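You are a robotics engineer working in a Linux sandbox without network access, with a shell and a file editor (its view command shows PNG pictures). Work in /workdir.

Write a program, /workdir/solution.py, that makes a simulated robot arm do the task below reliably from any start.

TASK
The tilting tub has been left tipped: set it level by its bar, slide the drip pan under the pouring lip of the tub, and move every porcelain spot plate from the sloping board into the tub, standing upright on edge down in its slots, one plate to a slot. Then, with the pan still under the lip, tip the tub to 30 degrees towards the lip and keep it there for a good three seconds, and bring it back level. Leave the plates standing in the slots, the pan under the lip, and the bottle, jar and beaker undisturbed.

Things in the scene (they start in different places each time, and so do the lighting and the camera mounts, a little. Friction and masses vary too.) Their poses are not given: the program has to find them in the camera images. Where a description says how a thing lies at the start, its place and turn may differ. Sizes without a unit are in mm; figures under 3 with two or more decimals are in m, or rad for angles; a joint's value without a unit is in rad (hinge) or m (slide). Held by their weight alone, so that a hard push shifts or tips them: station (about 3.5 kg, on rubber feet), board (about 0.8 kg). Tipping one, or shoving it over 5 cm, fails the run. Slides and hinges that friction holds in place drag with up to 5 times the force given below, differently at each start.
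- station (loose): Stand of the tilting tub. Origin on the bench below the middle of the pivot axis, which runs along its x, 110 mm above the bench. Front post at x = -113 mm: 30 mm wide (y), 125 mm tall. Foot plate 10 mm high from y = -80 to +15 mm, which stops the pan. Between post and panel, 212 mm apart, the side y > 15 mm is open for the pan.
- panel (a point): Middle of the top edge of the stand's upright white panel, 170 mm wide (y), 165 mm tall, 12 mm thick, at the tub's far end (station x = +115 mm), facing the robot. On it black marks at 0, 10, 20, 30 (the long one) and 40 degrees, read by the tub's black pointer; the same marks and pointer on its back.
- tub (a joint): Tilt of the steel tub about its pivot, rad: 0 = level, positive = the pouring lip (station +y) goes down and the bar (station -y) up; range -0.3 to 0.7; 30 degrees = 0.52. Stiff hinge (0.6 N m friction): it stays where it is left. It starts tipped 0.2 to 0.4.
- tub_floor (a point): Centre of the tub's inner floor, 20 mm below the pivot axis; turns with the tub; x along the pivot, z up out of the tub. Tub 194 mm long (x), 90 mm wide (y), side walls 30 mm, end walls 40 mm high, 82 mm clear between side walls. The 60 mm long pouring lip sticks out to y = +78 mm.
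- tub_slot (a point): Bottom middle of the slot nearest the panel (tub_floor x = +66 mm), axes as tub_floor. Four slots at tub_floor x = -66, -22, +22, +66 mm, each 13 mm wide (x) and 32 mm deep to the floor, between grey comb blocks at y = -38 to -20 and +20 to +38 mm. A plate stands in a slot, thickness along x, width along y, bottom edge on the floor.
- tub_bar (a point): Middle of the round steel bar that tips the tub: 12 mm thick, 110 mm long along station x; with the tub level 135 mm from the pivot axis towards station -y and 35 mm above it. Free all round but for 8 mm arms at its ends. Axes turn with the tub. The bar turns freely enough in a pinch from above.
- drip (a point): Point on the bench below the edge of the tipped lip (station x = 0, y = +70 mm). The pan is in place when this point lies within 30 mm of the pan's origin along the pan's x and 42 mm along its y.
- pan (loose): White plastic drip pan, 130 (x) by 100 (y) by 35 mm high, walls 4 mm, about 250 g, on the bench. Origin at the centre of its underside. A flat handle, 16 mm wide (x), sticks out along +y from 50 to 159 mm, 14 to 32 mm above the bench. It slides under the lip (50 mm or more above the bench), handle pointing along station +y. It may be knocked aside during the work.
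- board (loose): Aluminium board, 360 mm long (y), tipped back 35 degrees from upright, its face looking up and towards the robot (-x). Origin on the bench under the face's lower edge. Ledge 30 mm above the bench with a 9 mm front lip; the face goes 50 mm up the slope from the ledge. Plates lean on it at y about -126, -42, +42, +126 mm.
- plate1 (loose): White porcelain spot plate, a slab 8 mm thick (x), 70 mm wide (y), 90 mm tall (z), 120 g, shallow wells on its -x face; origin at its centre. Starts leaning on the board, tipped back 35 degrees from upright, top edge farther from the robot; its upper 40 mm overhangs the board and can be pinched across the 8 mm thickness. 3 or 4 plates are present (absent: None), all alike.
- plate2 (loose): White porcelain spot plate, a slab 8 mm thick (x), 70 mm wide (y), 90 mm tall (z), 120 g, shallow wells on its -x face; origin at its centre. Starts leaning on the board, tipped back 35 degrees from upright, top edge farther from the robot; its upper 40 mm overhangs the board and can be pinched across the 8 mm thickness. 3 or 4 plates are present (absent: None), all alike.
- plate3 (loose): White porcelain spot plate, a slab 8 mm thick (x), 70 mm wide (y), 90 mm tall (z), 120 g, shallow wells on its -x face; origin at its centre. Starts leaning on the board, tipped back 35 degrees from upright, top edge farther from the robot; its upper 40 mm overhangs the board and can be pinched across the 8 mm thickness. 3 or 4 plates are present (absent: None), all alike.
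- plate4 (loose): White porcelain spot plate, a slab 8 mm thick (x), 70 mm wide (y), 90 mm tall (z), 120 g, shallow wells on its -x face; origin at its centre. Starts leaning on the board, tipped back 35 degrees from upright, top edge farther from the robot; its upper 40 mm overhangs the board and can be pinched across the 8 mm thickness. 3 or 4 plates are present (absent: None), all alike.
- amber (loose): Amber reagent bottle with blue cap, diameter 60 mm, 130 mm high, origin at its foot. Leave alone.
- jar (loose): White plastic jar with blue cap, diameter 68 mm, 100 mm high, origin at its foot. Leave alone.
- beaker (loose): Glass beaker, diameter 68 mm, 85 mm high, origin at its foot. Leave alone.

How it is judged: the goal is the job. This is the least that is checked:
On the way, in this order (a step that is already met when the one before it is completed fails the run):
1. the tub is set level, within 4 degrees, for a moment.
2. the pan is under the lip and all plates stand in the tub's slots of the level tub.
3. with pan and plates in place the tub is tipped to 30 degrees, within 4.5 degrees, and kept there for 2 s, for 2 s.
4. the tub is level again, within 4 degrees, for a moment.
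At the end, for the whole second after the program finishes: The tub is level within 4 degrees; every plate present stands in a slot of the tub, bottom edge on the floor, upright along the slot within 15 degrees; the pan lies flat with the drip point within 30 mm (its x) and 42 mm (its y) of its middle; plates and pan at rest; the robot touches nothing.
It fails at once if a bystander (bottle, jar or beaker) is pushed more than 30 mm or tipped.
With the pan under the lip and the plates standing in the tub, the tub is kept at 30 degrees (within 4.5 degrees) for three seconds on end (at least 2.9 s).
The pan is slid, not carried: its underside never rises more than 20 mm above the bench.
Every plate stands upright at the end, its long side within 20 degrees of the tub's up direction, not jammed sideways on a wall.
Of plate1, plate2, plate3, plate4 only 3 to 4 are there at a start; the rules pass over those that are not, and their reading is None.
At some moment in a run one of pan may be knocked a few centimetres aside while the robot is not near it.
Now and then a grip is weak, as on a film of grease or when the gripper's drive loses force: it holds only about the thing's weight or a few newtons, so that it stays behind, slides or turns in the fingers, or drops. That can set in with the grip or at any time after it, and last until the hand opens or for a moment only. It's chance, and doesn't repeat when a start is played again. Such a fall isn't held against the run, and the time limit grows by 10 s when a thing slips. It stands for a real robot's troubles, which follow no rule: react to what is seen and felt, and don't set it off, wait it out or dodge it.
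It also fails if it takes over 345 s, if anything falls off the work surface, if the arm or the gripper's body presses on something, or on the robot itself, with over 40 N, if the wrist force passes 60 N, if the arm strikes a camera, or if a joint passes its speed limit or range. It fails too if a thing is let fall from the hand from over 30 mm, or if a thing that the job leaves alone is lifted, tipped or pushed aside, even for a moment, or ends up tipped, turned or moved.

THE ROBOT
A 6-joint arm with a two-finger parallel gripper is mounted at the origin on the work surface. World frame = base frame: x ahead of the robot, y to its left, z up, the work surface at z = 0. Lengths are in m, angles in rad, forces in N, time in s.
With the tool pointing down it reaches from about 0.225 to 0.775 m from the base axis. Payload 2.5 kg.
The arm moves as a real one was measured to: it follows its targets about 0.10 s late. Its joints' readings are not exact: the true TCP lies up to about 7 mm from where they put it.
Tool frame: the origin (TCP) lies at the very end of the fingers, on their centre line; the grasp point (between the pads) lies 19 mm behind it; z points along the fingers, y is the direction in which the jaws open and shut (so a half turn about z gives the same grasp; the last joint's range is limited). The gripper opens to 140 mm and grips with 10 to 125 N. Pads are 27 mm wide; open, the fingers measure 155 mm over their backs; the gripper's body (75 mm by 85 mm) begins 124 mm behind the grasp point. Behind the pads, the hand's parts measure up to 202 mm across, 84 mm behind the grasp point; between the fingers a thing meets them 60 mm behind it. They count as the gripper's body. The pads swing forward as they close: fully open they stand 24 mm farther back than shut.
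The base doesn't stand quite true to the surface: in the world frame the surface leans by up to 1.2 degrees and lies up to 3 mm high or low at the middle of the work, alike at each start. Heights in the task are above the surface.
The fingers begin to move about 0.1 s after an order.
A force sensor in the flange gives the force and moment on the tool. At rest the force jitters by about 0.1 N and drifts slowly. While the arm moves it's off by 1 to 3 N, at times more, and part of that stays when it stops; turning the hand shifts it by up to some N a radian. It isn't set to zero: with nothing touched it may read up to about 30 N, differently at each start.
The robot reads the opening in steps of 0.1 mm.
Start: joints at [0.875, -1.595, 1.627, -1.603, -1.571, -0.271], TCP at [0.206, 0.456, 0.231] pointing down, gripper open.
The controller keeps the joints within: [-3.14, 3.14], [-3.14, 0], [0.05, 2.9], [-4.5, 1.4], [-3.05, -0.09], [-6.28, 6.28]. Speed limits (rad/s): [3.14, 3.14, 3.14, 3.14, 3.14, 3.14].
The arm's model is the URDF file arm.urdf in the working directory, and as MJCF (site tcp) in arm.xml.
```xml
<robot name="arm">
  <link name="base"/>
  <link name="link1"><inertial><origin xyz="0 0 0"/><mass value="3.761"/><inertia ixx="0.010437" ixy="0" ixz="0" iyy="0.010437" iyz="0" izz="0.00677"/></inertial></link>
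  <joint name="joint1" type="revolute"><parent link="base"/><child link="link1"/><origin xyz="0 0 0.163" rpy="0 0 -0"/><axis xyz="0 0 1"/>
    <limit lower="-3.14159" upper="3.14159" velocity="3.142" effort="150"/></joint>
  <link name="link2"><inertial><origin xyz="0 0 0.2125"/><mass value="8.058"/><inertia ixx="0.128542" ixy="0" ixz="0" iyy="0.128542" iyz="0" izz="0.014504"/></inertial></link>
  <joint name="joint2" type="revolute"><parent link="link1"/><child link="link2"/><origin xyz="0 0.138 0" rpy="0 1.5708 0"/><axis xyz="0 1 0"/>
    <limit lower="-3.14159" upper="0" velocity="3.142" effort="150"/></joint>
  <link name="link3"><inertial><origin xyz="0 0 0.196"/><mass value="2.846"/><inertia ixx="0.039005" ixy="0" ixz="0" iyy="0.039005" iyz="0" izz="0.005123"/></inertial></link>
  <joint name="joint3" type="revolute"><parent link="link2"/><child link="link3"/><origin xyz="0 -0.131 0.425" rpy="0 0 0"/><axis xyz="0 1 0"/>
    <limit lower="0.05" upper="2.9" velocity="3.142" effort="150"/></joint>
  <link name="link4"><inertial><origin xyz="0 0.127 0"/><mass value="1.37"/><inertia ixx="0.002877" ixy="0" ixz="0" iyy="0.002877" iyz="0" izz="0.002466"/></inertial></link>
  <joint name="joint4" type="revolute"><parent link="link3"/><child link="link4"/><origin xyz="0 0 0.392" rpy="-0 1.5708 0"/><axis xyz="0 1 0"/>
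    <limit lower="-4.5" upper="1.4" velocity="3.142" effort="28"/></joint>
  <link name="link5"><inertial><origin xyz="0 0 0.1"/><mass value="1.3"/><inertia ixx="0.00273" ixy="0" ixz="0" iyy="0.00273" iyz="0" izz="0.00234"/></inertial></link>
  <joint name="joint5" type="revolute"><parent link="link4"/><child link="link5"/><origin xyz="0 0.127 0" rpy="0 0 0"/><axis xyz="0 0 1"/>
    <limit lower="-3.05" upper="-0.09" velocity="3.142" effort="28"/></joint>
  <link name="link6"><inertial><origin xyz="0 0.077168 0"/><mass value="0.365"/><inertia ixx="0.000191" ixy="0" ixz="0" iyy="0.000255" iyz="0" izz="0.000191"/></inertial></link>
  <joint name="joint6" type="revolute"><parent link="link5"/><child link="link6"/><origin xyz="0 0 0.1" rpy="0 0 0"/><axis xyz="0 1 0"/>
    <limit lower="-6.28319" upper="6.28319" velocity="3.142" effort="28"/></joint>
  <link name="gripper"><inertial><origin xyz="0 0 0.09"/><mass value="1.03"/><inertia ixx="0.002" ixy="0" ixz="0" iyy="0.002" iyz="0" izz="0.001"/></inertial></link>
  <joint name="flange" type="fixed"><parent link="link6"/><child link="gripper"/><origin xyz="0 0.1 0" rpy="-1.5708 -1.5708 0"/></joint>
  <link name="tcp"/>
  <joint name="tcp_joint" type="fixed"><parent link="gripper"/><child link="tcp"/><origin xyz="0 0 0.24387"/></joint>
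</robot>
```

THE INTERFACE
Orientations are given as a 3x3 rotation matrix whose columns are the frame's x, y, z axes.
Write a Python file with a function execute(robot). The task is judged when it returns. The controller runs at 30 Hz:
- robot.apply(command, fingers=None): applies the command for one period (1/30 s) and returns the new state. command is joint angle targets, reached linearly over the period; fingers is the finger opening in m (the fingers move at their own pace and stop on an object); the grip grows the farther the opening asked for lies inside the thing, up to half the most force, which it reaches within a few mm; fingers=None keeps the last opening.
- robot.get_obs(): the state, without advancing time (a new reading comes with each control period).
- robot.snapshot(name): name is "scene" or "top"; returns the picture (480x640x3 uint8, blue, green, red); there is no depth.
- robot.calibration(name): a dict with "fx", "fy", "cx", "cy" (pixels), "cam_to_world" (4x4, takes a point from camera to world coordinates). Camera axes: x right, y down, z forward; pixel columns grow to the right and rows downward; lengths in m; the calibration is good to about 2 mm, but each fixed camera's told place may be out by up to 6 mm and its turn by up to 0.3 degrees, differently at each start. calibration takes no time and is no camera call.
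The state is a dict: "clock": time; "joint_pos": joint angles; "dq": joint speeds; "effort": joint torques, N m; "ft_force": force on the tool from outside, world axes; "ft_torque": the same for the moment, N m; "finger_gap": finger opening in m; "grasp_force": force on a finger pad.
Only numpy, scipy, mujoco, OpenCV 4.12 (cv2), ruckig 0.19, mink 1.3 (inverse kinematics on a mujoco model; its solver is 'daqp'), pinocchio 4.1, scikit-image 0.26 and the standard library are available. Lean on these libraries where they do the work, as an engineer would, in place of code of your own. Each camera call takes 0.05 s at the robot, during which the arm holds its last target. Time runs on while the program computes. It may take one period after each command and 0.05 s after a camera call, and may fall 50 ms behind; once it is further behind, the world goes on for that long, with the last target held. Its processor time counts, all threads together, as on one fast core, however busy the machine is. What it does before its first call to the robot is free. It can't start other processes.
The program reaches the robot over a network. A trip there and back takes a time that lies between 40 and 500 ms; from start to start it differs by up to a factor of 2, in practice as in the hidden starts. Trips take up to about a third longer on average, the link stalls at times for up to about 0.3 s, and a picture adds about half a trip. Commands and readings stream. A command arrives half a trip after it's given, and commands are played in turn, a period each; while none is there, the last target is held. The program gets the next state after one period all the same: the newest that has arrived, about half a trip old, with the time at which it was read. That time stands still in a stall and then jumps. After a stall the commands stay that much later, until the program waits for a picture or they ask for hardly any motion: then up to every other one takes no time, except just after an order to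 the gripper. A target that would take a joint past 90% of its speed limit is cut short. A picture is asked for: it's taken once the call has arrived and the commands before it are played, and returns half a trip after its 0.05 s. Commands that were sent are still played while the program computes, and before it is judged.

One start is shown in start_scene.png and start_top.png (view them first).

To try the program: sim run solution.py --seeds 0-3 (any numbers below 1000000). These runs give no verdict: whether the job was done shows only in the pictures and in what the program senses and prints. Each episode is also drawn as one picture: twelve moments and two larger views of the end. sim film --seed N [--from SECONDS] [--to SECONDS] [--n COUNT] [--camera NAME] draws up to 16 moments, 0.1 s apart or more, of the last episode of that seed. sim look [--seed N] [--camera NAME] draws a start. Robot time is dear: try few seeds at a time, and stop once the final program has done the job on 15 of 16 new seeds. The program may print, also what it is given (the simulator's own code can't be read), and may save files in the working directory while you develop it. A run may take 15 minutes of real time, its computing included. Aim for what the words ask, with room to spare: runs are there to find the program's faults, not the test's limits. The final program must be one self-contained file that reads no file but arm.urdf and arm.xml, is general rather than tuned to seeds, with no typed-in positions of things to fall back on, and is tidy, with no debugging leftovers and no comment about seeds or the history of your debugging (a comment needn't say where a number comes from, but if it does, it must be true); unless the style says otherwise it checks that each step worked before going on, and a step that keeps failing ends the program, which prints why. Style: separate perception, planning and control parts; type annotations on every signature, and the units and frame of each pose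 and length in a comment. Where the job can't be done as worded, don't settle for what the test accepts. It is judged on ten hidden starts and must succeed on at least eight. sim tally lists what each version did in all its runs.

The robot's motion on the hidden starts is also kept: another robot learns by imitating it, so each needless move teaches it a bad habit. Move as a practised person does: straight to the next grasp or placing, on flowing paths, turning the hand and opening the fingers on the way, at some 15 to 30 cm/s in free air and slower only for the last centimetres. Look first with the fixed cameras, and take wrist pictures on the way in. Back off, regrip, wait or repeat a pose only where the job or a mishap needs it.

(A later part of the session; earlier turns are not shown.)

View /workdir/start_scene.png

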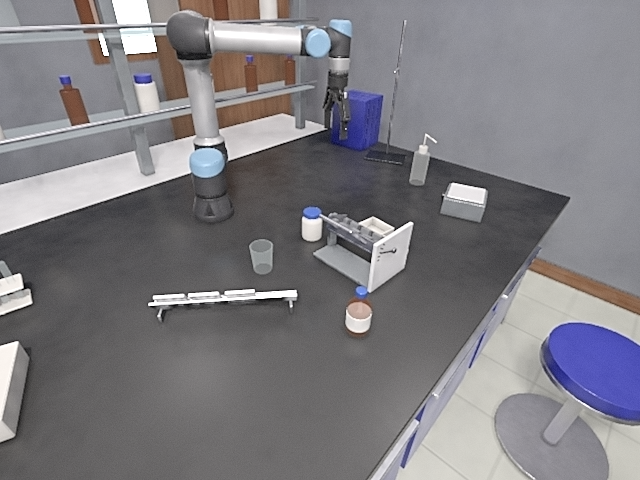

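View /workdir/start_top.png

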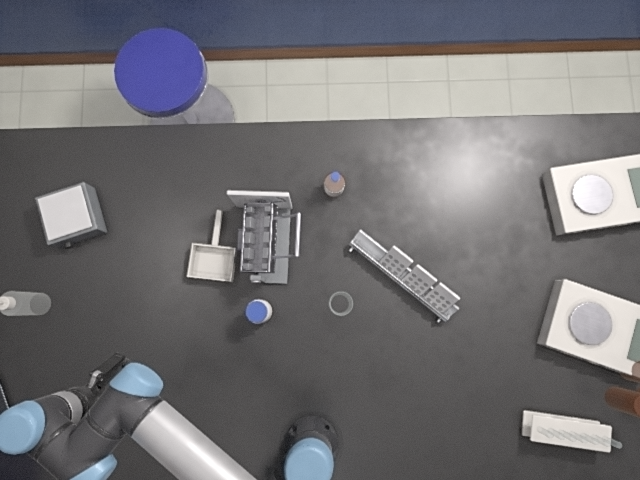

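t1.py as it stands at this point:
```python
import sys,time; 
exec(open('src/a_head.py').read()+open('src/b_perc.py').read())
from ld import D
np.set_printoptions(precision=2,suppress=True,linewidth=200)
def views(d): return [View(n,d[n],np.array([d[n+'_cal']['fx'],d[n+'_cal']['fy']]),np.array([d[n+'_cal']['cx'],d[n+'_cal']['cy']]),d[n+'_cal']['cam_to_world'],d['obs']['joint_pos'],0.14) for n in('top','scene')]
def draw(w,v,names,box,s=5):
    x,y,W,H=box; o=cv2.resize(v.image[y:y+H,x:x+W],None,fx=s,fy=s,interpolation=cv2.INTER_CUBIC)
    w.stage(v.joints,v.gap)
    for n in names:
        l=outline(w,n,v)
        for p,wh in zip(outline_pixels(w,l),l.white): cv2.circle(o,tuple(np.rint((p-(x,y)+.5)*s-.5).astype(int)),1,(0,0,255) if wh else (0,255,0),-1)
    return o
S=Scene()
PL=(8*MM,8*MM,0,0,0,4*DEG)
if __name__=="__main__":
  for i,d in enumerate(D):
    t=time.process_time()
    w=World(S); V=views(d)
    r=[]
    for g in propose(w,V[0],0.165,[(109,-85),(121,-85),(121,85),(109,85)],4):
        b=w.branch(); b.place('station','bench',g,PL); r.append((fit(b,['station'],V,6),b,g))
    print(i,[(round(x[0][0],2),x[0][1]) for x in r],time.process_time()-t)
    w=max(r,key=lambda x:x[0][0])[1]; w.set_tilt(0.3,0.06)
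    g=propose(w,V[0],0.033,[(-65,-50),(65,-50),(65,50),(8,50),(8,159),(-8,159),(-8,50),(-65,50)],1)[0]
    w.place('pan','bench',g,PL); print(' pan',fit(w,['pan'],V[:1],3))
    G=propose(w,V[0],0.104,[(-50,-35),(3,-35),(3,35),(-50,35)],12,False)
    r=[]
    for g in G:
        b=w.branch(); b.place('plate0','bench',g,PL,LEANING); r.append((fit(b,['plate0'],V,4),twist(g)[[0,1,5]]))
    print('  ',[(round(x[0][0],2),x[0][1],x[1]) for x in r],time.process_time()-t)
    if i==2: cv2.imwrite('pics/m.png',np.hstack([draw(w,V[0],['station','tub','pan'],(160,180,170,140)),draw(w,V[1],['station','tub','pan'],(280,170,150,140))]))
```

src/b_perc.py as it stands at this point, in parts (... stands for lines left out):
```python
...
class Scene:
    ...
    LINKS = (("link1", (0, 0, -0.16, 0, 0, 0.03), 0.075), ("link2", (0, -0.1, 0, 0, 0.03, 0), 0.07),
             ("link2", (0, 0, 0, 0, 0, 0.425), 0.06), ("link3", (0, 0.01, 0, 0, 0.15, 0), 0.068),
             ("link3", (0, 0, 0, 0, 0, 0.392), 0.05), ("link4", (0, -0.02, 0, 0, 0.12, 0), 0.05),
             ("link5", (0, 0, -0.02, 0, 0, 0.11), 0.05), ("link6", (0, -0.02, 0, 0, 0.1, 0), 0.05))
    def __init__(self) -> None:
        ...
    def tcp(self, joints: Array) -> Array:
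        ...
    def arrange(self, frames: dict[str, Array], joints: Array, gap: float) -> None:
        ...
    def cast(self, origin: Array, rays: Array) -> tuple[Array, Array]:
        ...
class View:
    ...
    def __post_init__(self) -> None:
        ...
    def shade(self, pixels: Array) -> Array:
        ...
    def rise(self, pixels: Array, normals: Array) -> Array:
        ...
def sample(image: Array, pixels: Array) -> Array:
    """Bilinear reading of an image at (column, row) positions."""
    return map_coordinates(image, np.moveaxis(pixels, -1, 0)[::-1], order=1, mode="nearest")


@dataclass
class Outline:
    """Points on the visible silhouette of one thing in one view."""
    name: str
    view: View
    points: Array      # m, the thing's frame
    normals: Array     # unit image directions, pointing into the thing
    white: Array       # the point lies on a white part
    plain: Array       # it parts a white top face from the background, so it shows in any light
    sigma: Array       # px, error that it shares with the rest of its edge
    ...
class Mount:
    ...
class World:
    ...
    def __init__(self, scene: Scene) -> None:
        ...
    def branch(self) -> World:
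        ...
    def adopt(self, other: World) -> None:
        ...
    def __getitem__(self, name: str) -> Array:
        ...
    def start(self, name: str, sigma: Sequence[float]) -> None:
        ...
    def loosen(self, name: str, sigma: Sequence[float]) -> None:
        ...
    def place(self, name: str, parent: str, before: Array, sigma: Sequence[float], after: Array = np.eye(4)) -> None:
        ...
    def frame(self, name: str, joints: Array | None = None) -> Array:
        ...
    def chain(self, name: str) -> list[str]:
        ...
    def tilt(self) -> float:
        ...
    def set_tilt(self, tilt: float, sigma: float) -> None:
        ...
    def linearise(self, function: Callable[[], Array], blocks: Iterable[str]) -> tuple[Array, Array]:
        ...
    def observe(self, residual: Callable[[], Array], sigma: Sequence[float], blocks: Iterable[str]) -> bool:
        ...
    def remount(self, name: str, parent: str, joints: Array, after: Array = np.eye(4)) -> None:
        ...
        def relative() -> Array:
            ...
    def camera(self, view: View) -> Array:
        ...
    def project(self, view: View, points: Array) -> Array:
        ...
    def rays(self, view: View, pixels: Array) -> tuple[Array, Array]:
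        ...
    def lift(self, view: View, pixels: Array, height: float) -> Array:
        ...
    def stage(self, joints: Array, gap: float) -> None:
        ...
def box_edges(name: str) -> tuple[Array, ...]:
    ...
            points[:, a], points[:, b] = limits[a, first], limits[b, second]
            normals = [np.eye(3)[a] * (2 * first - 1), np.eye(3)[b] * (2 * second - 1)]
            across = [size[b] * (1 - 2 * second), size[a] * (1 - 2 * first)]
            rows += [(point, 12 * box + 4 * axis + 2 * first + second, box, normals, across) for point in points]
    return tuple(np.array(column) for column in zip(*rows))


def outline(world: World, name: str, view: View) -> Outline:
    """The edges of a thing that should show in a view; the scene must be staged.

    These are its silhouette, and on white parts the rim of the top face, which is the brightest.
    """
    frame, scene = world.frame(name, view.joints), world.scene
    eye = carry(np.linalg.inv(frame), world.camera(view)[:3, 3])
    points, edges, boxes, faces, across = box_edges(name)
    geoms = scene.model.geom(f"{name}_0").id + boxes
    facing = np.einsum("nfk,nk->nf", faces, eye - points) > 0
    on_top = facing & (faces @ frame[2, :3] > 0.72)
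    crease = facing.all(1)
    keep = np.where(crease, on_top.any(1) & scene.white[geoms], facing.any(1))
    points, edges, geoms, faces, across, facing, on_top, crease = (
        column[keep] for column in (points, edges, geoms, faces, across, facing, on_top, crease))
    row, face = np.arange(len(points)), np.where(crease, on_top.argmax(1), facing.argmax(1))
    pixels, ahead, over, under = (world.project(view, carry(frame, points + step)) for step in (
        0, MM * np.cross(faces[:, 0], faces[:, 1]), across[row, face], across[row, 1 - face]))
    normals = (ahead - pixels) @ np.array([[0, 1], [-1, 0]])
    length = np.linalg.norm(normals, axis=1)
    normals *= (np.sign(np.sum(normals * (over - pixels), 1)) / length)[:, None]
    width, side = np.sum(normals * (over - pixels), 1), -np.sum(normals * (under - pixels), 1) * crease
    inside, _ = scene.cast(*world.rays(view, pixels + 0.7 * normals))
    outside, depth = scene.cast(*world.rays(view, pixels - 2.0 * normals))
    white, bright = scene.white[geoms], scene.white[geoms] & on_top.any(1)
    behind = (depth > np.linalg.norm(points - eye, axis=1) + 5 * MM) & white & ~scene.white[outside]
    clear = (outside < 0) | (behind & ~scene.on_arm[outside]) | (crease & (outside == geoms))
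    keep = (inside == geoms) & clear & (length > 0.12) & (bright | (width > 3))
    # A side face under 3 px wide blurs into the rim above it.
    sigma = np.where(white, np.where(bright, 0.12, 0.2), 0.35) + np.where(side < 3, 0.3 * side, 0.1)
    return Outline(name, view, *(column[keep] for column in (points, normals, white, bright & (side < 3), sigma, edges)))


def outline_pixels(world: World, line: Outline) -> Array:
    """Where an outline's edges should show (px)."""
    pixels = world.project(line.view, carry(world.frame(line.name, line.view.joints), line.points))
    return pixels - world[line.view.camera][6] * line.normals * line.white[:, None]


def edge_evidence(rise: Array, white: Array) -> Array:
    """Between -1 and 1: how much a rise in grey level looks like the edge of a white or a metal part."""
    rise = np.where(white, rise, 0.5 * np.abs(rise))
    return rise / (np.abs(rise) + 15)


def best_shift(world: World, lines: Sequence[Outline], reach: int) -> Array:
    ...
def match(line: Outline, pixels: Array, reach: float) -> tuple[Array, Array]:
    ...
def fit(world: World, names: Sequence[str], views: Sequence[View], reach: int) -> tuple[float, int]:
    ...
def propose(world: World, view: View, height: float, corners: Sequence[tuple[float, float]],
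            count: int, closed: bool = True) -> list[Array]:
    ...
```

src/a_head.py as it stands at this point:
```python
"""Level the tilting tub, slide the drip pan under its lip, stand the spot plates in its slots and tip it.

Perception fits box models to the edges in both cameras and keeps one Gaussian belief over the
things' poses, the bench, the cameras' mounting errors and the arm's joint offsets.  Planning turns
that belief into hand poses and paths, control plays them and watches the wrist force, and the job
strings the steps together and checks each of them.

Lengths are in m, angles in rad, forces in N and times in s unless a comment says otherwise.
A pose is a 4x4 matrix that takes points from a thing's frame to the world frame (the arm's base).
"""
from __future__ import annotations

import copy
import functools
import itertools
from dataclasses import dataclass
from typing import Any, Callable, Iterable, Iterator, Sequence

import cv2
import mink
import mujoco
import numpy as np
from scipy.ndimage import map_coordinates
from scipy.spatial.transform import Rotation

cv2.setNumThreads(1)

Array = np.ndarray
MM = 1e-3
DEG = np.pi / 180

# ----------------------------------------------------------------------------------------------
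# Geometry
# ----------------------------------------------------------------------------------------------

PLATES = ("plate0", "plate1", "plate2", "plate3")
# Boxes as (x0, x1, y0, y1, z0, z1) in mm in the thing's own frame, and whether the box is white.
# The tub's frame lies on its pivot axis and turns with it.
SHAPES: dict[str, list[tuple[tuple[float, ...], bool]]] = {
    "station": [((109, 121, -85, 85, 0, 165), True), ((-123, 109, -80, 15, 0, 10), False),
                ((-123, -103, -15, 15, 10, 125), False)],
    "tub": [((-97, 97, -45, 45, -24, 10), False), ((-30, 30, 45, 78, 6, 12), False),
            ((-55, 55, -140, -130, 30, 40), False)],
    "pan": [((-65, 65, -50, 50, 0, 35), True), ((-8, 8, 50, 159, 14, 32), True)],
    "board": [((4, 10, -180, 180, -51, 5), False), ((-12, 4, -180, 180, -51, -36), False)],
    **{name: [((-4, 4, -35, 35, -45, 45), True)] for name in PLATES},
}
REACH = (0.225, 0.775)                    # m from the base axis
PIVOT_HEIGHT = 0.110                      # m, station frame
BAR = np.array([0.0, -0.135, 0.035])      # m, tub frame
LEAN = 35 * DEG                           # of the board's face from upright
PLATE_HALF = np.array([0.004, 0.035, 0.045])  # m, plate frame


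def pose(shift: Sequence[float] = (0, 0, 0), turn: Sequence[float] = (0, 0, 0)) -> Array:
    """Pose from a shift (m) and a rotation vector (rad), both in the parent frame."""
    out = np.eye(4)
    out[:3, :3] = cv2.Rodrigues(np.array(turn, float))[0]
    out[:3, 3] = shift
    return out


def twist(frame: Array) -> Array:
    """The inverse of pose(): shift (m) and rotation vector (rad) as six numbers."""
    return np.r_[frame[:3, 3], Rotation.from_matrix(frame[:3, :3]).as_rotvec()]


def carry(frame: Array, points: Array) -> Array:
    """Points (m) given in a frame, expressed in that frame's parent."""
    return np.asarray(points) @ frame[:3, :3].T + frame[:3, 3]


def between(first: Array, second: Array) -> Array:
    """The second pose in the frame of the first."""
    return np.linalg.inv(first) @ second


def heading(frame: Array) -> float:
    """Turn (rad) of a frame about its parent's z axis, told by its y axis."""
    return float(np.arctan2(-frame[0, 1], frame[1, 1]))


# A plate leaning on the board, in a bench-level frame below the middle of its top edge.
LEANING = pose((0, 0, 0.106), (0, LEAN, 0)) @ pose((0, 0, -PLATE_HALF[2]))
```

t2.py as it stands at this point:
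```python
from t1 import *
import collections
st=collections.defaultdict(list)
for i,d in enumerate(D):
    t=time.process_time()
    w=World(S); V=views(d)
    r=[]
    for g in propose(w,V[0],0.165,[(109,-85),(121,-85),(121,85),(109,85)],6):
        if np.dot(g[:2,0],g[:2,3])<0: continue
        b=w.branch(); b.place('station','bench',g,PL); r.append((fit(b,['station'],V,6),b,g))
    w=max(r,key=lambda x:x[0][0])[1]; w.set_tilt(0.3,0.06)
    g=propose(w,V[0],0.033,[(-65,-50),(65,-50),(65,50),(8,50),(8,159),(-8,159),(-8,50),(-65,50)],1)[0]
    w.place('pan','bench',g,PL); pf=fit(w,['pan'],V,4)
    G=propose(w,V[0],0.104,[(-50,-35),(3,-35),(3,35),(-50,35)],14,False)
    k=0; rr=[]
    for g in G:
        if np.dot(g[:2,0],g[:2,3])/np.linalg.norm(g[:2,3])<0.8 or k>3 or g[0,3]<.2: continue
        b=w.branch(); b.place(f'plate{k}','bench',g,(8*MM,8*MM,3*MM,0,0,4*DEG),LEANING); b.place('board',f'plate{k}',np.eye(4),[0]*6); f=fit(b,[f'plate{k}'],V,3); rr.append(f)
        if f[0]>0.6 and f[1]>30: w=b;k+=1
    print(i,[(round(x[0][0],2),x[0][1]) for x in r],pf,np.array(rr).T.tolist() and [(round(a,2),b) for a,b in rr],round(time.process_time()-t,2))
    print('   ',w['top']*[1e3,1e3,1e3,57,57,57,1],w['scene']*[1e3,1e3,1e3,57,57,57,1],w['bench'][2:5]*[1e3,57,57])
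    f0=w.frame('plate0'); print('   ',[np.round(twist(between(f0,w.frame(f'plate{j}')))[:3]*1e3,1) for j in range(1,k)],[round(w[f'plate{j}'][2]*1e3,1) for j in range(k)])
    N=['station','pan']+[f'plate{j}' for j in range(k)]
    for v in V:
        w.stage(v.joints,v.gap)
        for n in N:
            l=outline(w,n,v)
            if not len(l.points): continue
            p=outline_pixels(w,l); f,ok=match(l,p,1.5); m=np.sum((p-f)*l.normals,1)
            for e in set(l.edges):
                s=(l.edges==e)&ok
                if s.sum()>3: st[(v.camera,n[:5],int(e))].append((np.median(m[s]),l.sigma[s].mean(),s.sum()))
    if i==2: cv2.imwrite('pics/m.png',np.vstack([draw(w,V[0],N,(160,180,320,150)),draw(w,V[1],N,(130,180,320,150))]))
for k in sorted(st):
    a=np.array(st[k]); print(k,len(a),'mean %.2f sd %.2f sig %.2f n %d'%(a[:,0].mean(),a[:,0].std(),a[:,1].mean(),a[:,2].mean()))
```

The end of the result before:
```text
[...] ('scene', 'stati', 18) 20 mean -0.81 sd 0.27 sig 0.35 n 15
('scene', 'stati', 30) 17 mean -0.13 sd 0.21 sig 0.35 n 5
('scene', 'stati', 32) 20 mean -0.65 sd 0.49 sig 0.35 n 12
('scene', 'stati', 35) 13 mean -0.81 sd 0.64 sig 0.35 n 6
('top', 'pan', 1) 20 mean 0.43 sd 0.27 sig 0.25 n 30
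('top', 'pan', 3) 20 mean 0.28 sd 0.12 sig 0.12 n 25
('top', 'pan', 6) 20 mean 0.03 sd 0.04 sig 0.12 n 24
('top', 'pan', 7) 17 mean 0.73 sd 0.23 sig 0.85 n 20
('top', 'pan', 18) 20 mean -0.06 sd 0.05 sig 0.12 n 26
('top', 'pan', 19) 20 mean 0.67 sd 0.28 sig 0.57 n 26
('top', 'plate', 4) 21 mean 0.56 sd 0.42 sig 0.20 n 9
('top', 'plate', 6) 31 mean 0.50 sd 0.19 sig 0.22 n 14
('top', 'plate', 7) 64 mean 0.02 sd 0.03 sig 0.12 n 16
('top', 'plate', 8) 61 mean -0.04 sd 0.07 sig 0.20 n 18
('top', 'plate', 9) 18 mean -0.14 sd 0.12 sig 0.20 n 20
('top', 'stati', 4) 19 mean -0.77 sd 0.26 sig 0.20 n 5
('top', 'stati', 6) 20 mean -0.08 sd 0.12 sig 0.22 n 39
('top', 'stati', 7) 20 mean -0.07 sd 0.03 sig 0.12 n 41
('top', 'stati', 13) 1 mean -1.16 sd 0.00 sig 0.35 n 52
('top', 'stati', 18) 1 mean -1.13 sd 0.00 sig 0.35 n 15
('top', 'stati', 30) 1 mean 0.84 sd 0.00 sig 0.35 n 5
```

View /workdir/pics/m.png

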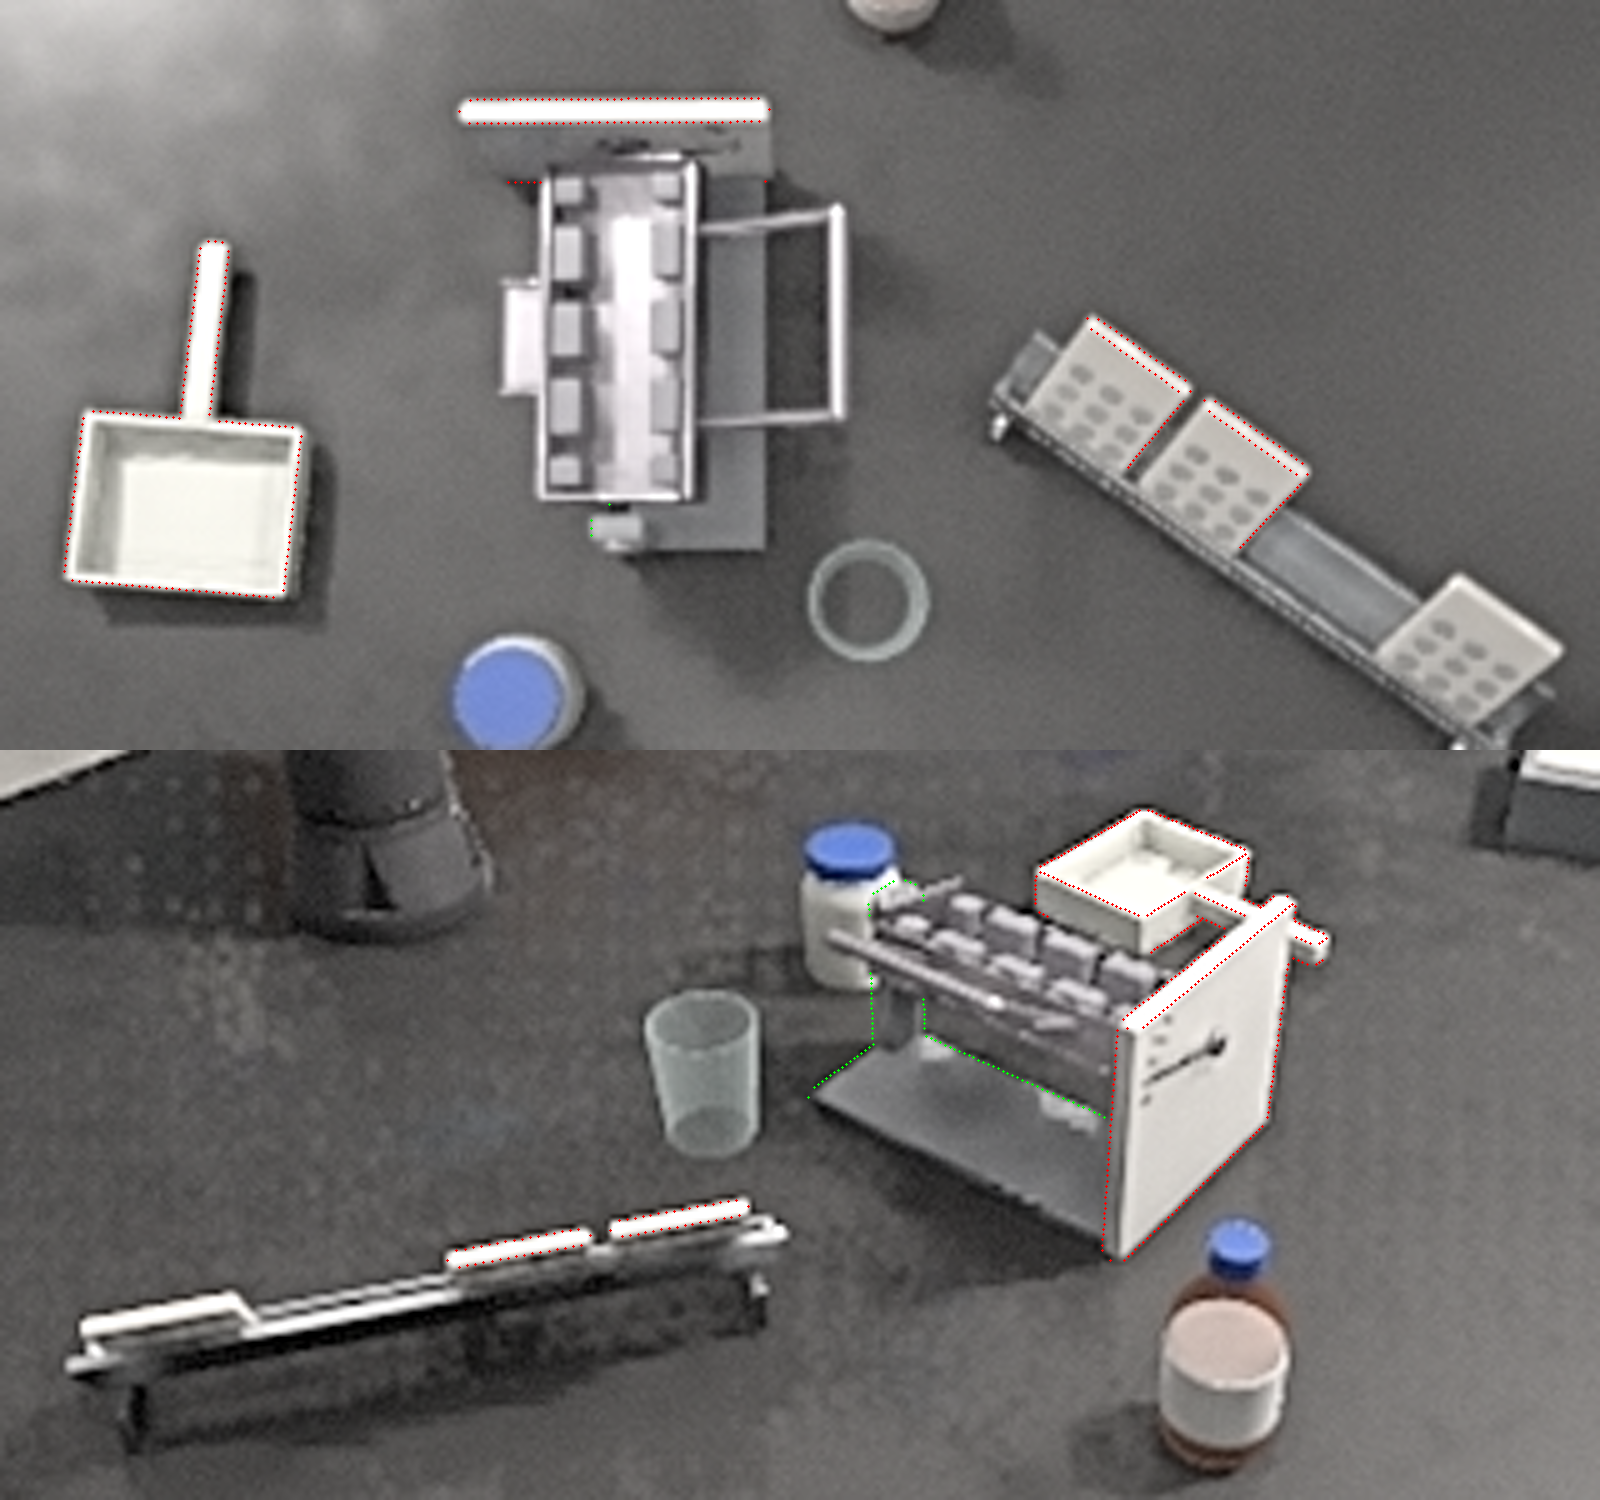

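```bash
cd /workdir; python - <<'E'
s=open('src/b_perc.py').read()
a=s.index('def outline(world'); b=s.index('def edge_evidence')
s=s[:a]+'''def outline(world: World, name: str, view: View) -> Outline:
    """The edges of a thing that should show in a view; the scene must be staged."""
    frame, scene = world.frame(name, view.joints), world.scene
    eye = carry(np.linalg.inv(frame), world.camera(view)[:3, 3])
    points, edges, boxes, faces, across = box_edges(name)
    geoms = scene.model.geom(f"{name}_0").id + boxes
    pixels, ahead, *far = (world.project(view, carry(frame, points + step)) for step in (
        0, MM * np.cross(faces[:, 0], faces[:, 1]), across[:, 0], across[:, 1]))
    normals = (ahead - pixels) @ np.array([[0, 1], [-1, 0]])
    length = np.linalg.norm(normals, axis=1) + 1e-12
    normals /= length[:, None]
    facing = np.einsum("nfk,nk->nf", faces, eye - points) > 0
    spans = np.stack([np.sum(normals * (end - pixels), 1) for end in far], 1) * facing
    # Each edge belongs to the top face, which is the brightest, or else to the face that shows wider.
    on_top = facing & (faces @ frame[2, :3] > 0.72)
    row, face = np.arange(len(points)), (np.abs(spans) + 1e3 * on_top).argmax(1)
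    normals *= np.sign(spans[row, face])[:, None]
    width, side, on_top = np.abs(spans[row, face]), np.abs(spans[row, 1 - face]), on_top.any(1)
    white, narrow = scene.white[geoms], side < 3
    usable = (length > 0.12) & (on_top | (width > 3)) & (narrow | (white & on_top & (width < 8)))
    points, edges, geoms, pixels, normals, side, on_top, white, narrow = (
        column[usable] for column in (points, edges, geoms, pixels, normals, side, on_top, white, narrow))
    inside, _ = scene.cast(*world.rays(view, pixels + 0.7 * normals))
    outside, depth = scene.cast(*world.rays(view, pixels - 2.0 * normals))
    behind = (depth > np.linalg.norm(points - eye, axis=1) + 5 * MM) & white & ~scene.white[outside]
    keep = (inside == geoms) & ((outside < 0) | (behind & ~scene.on_arm[outside]) | ((side > 0) & (outside == geoms)))
    # A narrow side face blurs into the edge and draws it outwards.
    blur = np.where(narrow, 0.3 * side, 0.1)
    sigma = np.where(white, np.where(on_top, 0.12, 0.2), 0.4) + 0.7 * blur
    plain = white & narrow & (side < 1.5)
    return Outline(name, view, *(column[keep] for column in (points, normals, white, plain, blur, sigma, edges)))


def outline_pixels(world: World, line: Outline) -> Array:
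    """Where an outline's edges should show (px)."""
    pixels = world.project(line.view, carry(world.frame(line.name, line.view.joints), line.points))
    return pixels - (world[line.view.camera][6] * line.white + line.blur)[:, None] * line.normals


'''+s[b:]
s=s.replace('''    plain: Array       # it parts a white top face from the background, so it shows in any light
''','''    plain: Array       # it parts a white face cleanly from the background
    blur: Array        # px, how far outside its true place the edge shows
''')
s+='''def read_tilt(world: World, view: View) -> float | None:
    """The tub's tilt (rad) by the pointer on the panel's back, or None if the pointer doesn't show."""
    angles, radii = np.arange(-0.35, 0.75, 0.005), np.arange(0.022, 0.060, 0.002)
    station = world.frame("station")

    def shade(aside: float) -> Array:
        flat = (radii + 1j * aside) * np.exp(1j * angles[:, None])
        points = np.stack([np.full(flat.shape, POINTER_X), -flat.real, PIVOT_HEIGHT + flat.imag], -1)
        return view.shade(world.project(view, carry(station, points)))
    darkness = np.mean(1 - 2 * shade(0) / (shade(-6 * MM) + shade(6 * MM) + 1), axis=1)
    if darkness.max() < 0.12:
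        return None
    weights = np.maximum(darkness - 0.6 * darkness.max(), 0)
    return float(angles @ weights / weights.sum())


def see_tilt(world: World, view: View) -> None:
    """Take the tub's tilt afresh from a scene view."""
    tilt = read_tilt(world, view)
    if tilt is None:
        raise Failure("the tub's pointer can't be seen")
    world.set_tilt(tilt, 1.0 * DEG)


def best_fit(world: World, name: str, guesses: Iterable[Array], views: Sequence[View], reach: int,
             after: Array = np.eye(4), enough: float = 0.55) -> bool:
    """Adopt the guess (a bench-frame pose) that the views bear out best, if any is good enough."""
    trials = []
    for guess in guesses:
        trial = world.branch()
        trial.place(name, "bench", guess, ON_BENCH, after)
        share, count = fit(trial, [name], views, reach)
        trials.append((share * (count >= 25), trial))
        if trials[-1][0] > 0.8:
            break
    share, trial = max(trials, key=lambda entry: entry[0], default=(0, world))
    if share >= enough:
        world.adopt(trial)
    return share >= enough


def faces_robot(frame: Array) -> bool:
    """Whether a bench-frame pose has its x axis pointing away from the arm's base."""
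    return bool(frame[:2, 0] @ frame[:2, 3] > 0.5 * np.linalg.norm(frame[:2, 3]))


def find_pan(world: World, views: Sequence[View]) -> bool:
    """Search the whole bench for the pan; the first view is from the top."""
    rim = [(-65, -50), (65, -50), (65, 50), (8, 50), (8, 159), (-8, 159), (-8, 50), (-65, 50)]
    return best_fit(world, "pan", propose(world, views[0], 0.033, rim, 4), views, 4)


def find_plates(world: World, views: Sequence[View]) -> list[str]:
    """Find one leaning plate, then the others in its row; the board's frame is that of a plate in its middle."""
    guesses = propose(world, views[0], 0.105, [(-50, -35), (3, -35), (3, 35), (-50, 35)], 16, closed=False)
    first = world.branch()
    if not best_fit(first, PLATES[0], filter(faces_robot, guesses), views, 3, LEANING):
        return []
    row, offsets = between(first.frame("bench"), first.frame(PLATES[0])) @ np.linalg.inv(LEANING), []
    for step in range(-3, 4):
        trial = first.branch()
        trial.place(PLATES[0], "bench", row @ pose((0, step * PLATE_PITCH, 0)), (2 * MM, 6 * MM, 0, 0, 0, DEG), LEANING)
        for _ in range(2):
            share, count = fit(trial, PLATES[:1], views, 2)
        if share > 0.6 and count > 25:
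            offsets.append((share, step * PLATE_PITCH + trial[PLATES[0]][1]))
    offsets = sorted(offset for _, offset in sorted(offsets)[-len(PLATES):])
    middle, names = (offsets[0] + offsets[-1]) / 2, list(PLATES[:len(offsets)])
    world.place("board", "bench", row @ pose((0, middle, 0)), (5 * MM, 0, 0.7 * MM, 0, 0, 2 * DEG), LEANING)
    for name, offset in zip(names, offsets):
        world.place(name, "board", pose((0, offset - middle, 0)), (0.3 * MM, 4 * MM, 0.3 * MM, 0, 0, 0))
    fit(world, names, views, 3)
    return names


def survey(world: World, views: Sequence[View]) -> list[str]:
    """Find everything in a top and a scene view, and return the names of the plates."""
    panel = [(109, -85), (121, -85), (121, 85), (109, 85)]
    if not best_fit(world, "station", filter(faces_robot, propose(world, views[0], 0.165, panel, 8)), views, 6):
        raise Failure("the tub's stand can't be found")
    see_tilt(world, views[1])
    if not find_pan(world, views):
        raise Failure("the pan can't be found")
    plates = find_plates(world, views)
    if len(plates) < 3:
        raise Failure(f"only {len(plates)} plates can be found")
    see_tilt(world, views[1])
    return plates


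'''
open('src/b_perc.py','w').write(s)
s=open('src/a_head.py').read()
s=s.replace('(109, 121, -85, 85, 0, 165)','(109, 121, -85, 85, 3, 165)').replace('(-123, 109, -80','(-120, 109, -80').replace('(-123, -103,','(-120, -106,').replace('0.106','0.107').replace('(-30, 30, 45, 78, 6, 12)','(-30, 30, 45, 76, 2, 8)')
s=s.replace('''

def pose(shift''','''PLATE_PITCH = 0.084                       # m, along the board
POINTER_X = 0.124                         # m, station frame: plane of the pointer on the panel's back
ON_BENCH = (8 * MM, 8 * MM, 0, 0, 0, 4 * DEG)  # doubt about a thing just spotted: shift (m) and turn (rad)


class Failure(Exception):
    """A step can't be done; the text says why."""


def pose(shift''',1)
open('src/a_head.py','w').write(s)
E
cat > t2.py <<'E'
from t1 import *
import collections
st=collections.defaultdict(list)
for i,d in enumerate(D):
    t=time.process_time()
    w=World(S); V=views(d)
    try: P=survey(w,V)
    except Failure as e: print(i,e); continue
    t=time.process_time()-t
    b=w.branch(); b.set_tilt(w.tilt,0.1)
    sv=SHAPES['tub']; fit(b,['tub'],V[:1],1)
    print(i,'t %.2f'%t,len(P),'tilt %.1f %.1f'%(w.tilt/DEG,b.tilt/DEG),w['bench'][2:5]*[1e3,57,57],[np.round(twist(between(w.frame('board'),w.frame(p)))[1]*1e3).item() for p in P], 'pan',twist(between(w.frame('station'),w.frame('pan')))[[0,1,5]]*[1e3,1e3,57.3],'st',twist(w.frame('station'))[[0,1,5]]*[1e3,1e3,57.3],'rmax %.3f'%max(np.hypot(*w.frame(p)[:2,3]) for p in P), fit(w.branch(),['pan'],V,1),fit(w.branch(),['station'],V,1))
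    N=['station','pan']+P
    for v in V:
        w.stage(v.joints,v.gap)
        for n in N+['tub']:
            l=outline(w,n,v)
            if not len(l.points): continue
            p=outline_pixels(w,l); f,ok=match(l,p,1.5); m=np.sum((p-f)*l.normals,1)
            for e in set(l.edges):
                s=(l.edges==e)&ok
                if s.sum()>3: st[(v.camera,n[:5],int(e))].append((np.median(m[s]),l.sigma[s].mean(),s.sum()))
    if i==2: cv2.imwrite('pics/m.png',np.vstack([draw(w,V[0],N+['tub','board'],(160,180,320,150)),draw(w,V[1],N+['tub','board'],(130,180,320,150))]))
for k in sorted(st):
    a=np.array(st[k]); print(k,len(a),'mean %.2f sd %.2f sig %.2f n %d'%(a[:,0].mean(),a[:,0].std(),a[:,1].mean(),a[:,2].mean()))
print(S.tcp(D[0]['obs']['joint_pos']))
E
export OMP_NUM_THREADS=1 OPENBLAS_NUM_THREADS=1; python t2.py
```

View /workdir/pics/m.png

```text
0 t 4.74 4 tilt 15.4 14.5 [-1.56  1.28  0.27] [-125.0, -45.0, 39.0, 125.0] pan [-106.66  181.02  -98.6 ] st [518.53 194.36   7.75] rmax 0.619 (0.9565217391304348, 161) (0.84688995215311, 209)
1 t 4.43 4 tilt 20.8 20.4 [1.12 1.12 0.41] [-125.0, -42.0, 38.0, 126.0] pan [-180.04  157.14  -91.17] st [574.11 141.53  -8.29] rmax 0.568 (0.9510869565217391, 184) (0.5960591133004927, 203)
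2 t 4.77 3 tilt 13.2 12.3 [-0.42  0.83  0.2 ] [-126.0, 45.0, 125.0] pan [-92.95 267.09 -94.98] st [552.58  90.34   1.67] rmax 0.558 (0.9594594594594594, 222) (0.9285714285714286, 196)
3 t 5.16 3 tilt 19.1 17.2 [-0.08  1.13  0.27] [-125.0, 37.0, 125.0] pan [-172.37  236.66  -80.57] st [578.4  102.13  -7.19] rmax 0.547 (0.9873417721518988, 237) (0.8267326732673267, 202)
4 t 4.04 3 tilt 16.1 18.4 [-0.48  1.11  0.42] [-85.0, -2.0, 86.0] pan [-73.96 146.46 -82.87] st [569.25 143.11  -6.87] rmax 0.603 (0.9510869565217391, 184) (0.7, 190)
5 t 4.57 3 tilt 12.8 12.0 [-0.95  0.9   0.42] [-84.0, -2.0, 84.0] pan [-127.03  284.69  -77.43] st [583.51 105.25  -3.51] rmax 0.639 (0.8358778625954199, 262) (0.5951219512195122, 205)
6 t 4.47 3 tilt 21.9 22.1 [-0.05  0.96  0.13] [-126.0, -37.0, 126.0] pan [-31.91 271.2  -90.28] st [543.61 103.6   -1.74] rmax 0.549 (0.9788135593220338, 236) (0.9162011173184358, 179)
7 t 4.18 3 tilt 16.1 13.9 [-0.69  0.81  0.43] [-127.0, 43.0, 127.0] pan [-121.9   157.66  -93.69] st [587.22 155.49  -4.61] rmax 0.642 (0.975609756097561, 164) (0.892018779342723, 213)
8 t 5.48 4 tilt 21.4 20.2 [-1.11  0.76  0.18] [-126.0, -38.0, 44.0, 126.0] pan [ -62.89  258.58 -106.6 ] st [558.73 102.26   5.04] rmax 0.627 (0.98989898989899, 198) (0.8950276243093923, 181)
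9 t 5.82 4 tilt 20.3 19.7 [-0.39  1.15  0.25] [-128.0, -40.0, 39.0, 128.0] pan [-16.58 196.05 -84.36] st [560.32 137.42   4.95] rmax 0.572 (0.9128440366972477, 218) (0.6077348066298343, 181)
10 t 4.32 4 tilt 15.8 16.3 [-0.26  1.03 -0.02] [-123.0, -40.0, 39.0, 124.0] pan [-145.1   226.99  -82.99] st [594.24 132.64  -6.  ] rmax 0.565 (0.8930232558139535, 215) (0.7227722772277227, 202)
11 t 4.61 3 tilt 13.5 12.4 [-0.6   0.85  0.39] [-126.0, -45.0, 127.0] pan [-126.37  301.17  -74.1 ] st [501.84  60.64  -7.8 ] rmax 0.596 (0.9699248120300752, 266) (0.945, 200)
12 t 3.97 4 tilt 16.4 13.6 [-2.11  0.66  0.22] [-129.0, -42.0, 41.0, 130.0] pan [-112.95  176.01  -59.54] st [555.28 183.2   -5.28] rmax 0.628 (0.9202127659574468, 188) (0.949748743718593, 199)
13 t 4.20 4 tilt 13.2 12.4 [-0.82  0.85  0.09] [-129.0, -41.0, 43.0, 128.0] pan [-95.72 204.88 -90.54] st [584.3  131.88  -3.92] rmax 0.520 (0.9308510638297872, 188) (0.6345177664974619, 197)
14 t 4.46 3 tilt 19.8 17.7 [-0.58  0.99  0.09] [-85.0, -4.0, 85.0] pan [-99.33 145.79 -93.25] st [545.49 162.14   6.5 ] rmax 0.586 (0.8780487804878049, 205) (1.0, 210)
15 t 4.88 3 tilt 19.1 16.2 [-1.14  0.94  0.28] [-83.0, -5.0, 83.0] pan [-113.64  116.74  -82.35] st [564.75 166.92  -7.65] rmax 0.600 (0.8497409326424871, 193) (0.937799043062201, 209)
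16 t 4.27 4 tilt 19.3 16.3 [-1.61  1.05  0.33] [-127.0, -38.0, 42.0, 127.0] pan [-94.22 271.91 -94.08] st [555.95  94.06  -2.38] rmax 0.554 (0.9872881355932204, 236) (0.900523560209424, 191)
17 t 4.20 3 tilt 14.3 13.3 [-1.03  1.1   0.24] [-128.0, -39.0, 127.0] pan [-88.51 235.76 -94.22] st [537.95  73.66  -2.02] rmax 0.606 (0.8898678414096917, 227) (0.6918918918918919, 185)
18 t 4.25 3 tilt 21.6 22.0 [-1.15  1.09  0.26] [-127.0, -39.0, 127.0] pan [-172.43  150.81  -91.95] st [592.75 152.53  -7.14] rmax 0.568 (0.9607843137254902, 204) (0.9130434782608695, 207)
19 only 2 plates can be found
('scene', 'pan', 1) 19 mean 0.11 sd 0.07 sig 0.12 n 24
('scene', 'pan', 2) 9 mean 0.13 sd 0.15 sig 0.20 n 11
('scene', 'pan', 3) 1 mean 0.33 sd 0.00 sig 0.35 n 16
('scene', 'pan', 5) 6 mean -0.12 sd 0.52 sig 0.20 n 17
('scene', 'pan', 6) 19 mean 0.10 sd 0.06 sig 0.12 n 24
('scene', 'pan', 9) 9 mean 0.08 sd 0.07 sig 0.20 n 6
('scene', 'pan', 10) 6 mean 0.08 sd 0.13 sig 0.20 n 7
('scene', 'pan', 17) 10 mean -0.10 sd 0.14 sig 0.20 n 13
('scene', 'pan', 18) 15 mean -0.10 sd 0.07 sig 0.12 n 14
('scene', 'pan', 19) 13 mean 0.63 sd 0.15 sig 0.19 n 15
('scene', 'plate', 6) 65 mean -0.02 sd 0.05 sig 0.12 n 16
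('scene', 'plate', 7) 65 mean -0.04 sd 0.10 sig 0.19 n 15
('scene', 'plate', 10) 9 mean -0.21 sd 0.96 sig 0.25 n 5
('scene', 'plate', 11) 9 mean 1.19 sd 0.64 sig 0.67 n 5
('scene', 'stati', 5) 19 mean -0.04 sd 0.18 sig 0.20 n 36
('scene', 'stati', 6) 19 mean 0.02 sd 0.05 sig 0.12 n 31
('scene', 'stati', 7) 19 mean 0.10 sd 0.12 sig 0.19 n 40
('scene', 'stati', 8) 19 mean -0.16 sd 0.17 sig 0.20 n 30
('scene', 'stati', 11) 14 mean -0.23 sd 0.07 sig 0.20 n 28
('scene', 'stati', 13) 19 mean 0.02 sd 0.34 sig 0.87 n 55
('scene', 'stati', 15) 19 mean -0.06 sd 0.19 sig 0.40 n 34
('scene', 'stati', 18) 19 mean -0.19 sd 0.14 sig 0.40 n 15
('scene', 'stati', 30) 17 mean 0.26 sd 0.30 sig 0.40 n 5
('scene', 'stati', 32) 14 mean -0.36 sd 0.44 sig 0.40 n 12
('scene', 'stati', 34) 6 mean 0.60 sd 0.99 sig 1.00 n 10
('scene', 'stati', 35) 14 mean -0.48 sd 0.37 sig 0.40 n 7
('scene', 'tub', 0) 19 mean 0.12 sd 0.48 sig 0.40 n 27
('scene', 'tub', 3) 15 mean 0.20 sd 0.66 sig 0.40 n 13
('scene', 'tub', 6) 17 mean 0.56 sd 0.98 sig 0.40 n 6
('scene', 'tub', 8) 7 mean 0.05 sd 0.25 sig 0.40 n 5
('scene', 'tub', 15) 3 mean -0.24 sd 1.13 sig 0.40 n 8
('scene', 'tub', 24) 10 mean -1.03 sd 0.50 sig 0.40 n 9
('scene', 'tub', 27) 14 mean -0.56 sd 0.42 sig 0.40 n 5
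('top', 'pan', 1) 19 mean 0.27 sd 0.16 sig 0.21 n 31
('top', 'pan', 3) 19 mean 0.35 sd 0.12 sig 0.12 n 26
('top', 'pan', 6) 19 mean 0.04 sd 0.03 sig 0.12 n 24
('top', 'pan', 7) 18 mean 0.16 sd 0.45 sig 0.64 n 21
('top', 'pan', 18) 19 mean -0.03 sd 0.04 sig 0.12 n 26
('top', 'pan', 19) 19 mean 0.20 sd 0.25 sig 0.44 n 26
('top', 'plate', 6) 32 mean 0.38 sd 0.23 sig 0.19 n 14
('top', 'plate', 7) 65 mean 0.03 sd 0.05 sig 0.12 n 16
('top', 'plate', 8) 65 mean -0.06 sd 0.08 sig 0.20 n 18
('top', 'plate', 9) 65 mean -0.09 sd 0.14 sig 0.26 n 18
('top', 'stati', 4) 18 mean -0.46 sd 0.24 sig 0.20 n 4
('top', 'stati', 6) 19 mean -0.11 sd 0.13 sig 0.19 n 39
('top', 'stati', 7) 19 mean -0.10 sd 0.05 sig 0.12 n 41
('top', 'stati', 13) 19 mean 0.12 sd 0.15 sig 0.44 n 53
('top', 'stati', 18) 19 mean -0.00 sd 0.12 sig 0.43 n 15
('top', 'stati', 28) 1 mean -0.55 sd 0.00 sig 0.40 n 4
('top', 'stati', 30) 10 mean 1.20 sd 0.33 sig 0.83 n 5
('top', 'stati', 31) 3 mean -0.10 sd 0.07 sig 0.40 n 4
('top', 'tub', 3) 19 mean 0.36 sd 0.21 sig 0.40 n 29
('top', 'tub', 6) 19 mean -0.04 sd 0.23 sig 0.58 n 9
('top', 'tub', 9) 16 mean -0.28 sd 0.24 sig 0.40 n 6
('top', 'tub', 18) 6 mean 0.88 sd 0.38 sig 0.45 n 4
('top', 'tub', 19) 14 mean 0.14 sd 0.30 sig 0.40 n 5
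('top', 'tub', 25) 19 mean -0.04 sd 0.60 sig 0.66 n 25
('top', 'tub', 27) 19 mean -0.60 sd 0.69 sig 0.40 n 24
[[ 0.41  0.91  0.    0.21]
 [ 0.91 -0.41 -0.    0.46]
 [-0.    0.   -1.    0.23]
 [ 0.    0.    0.    1.  ]]
```

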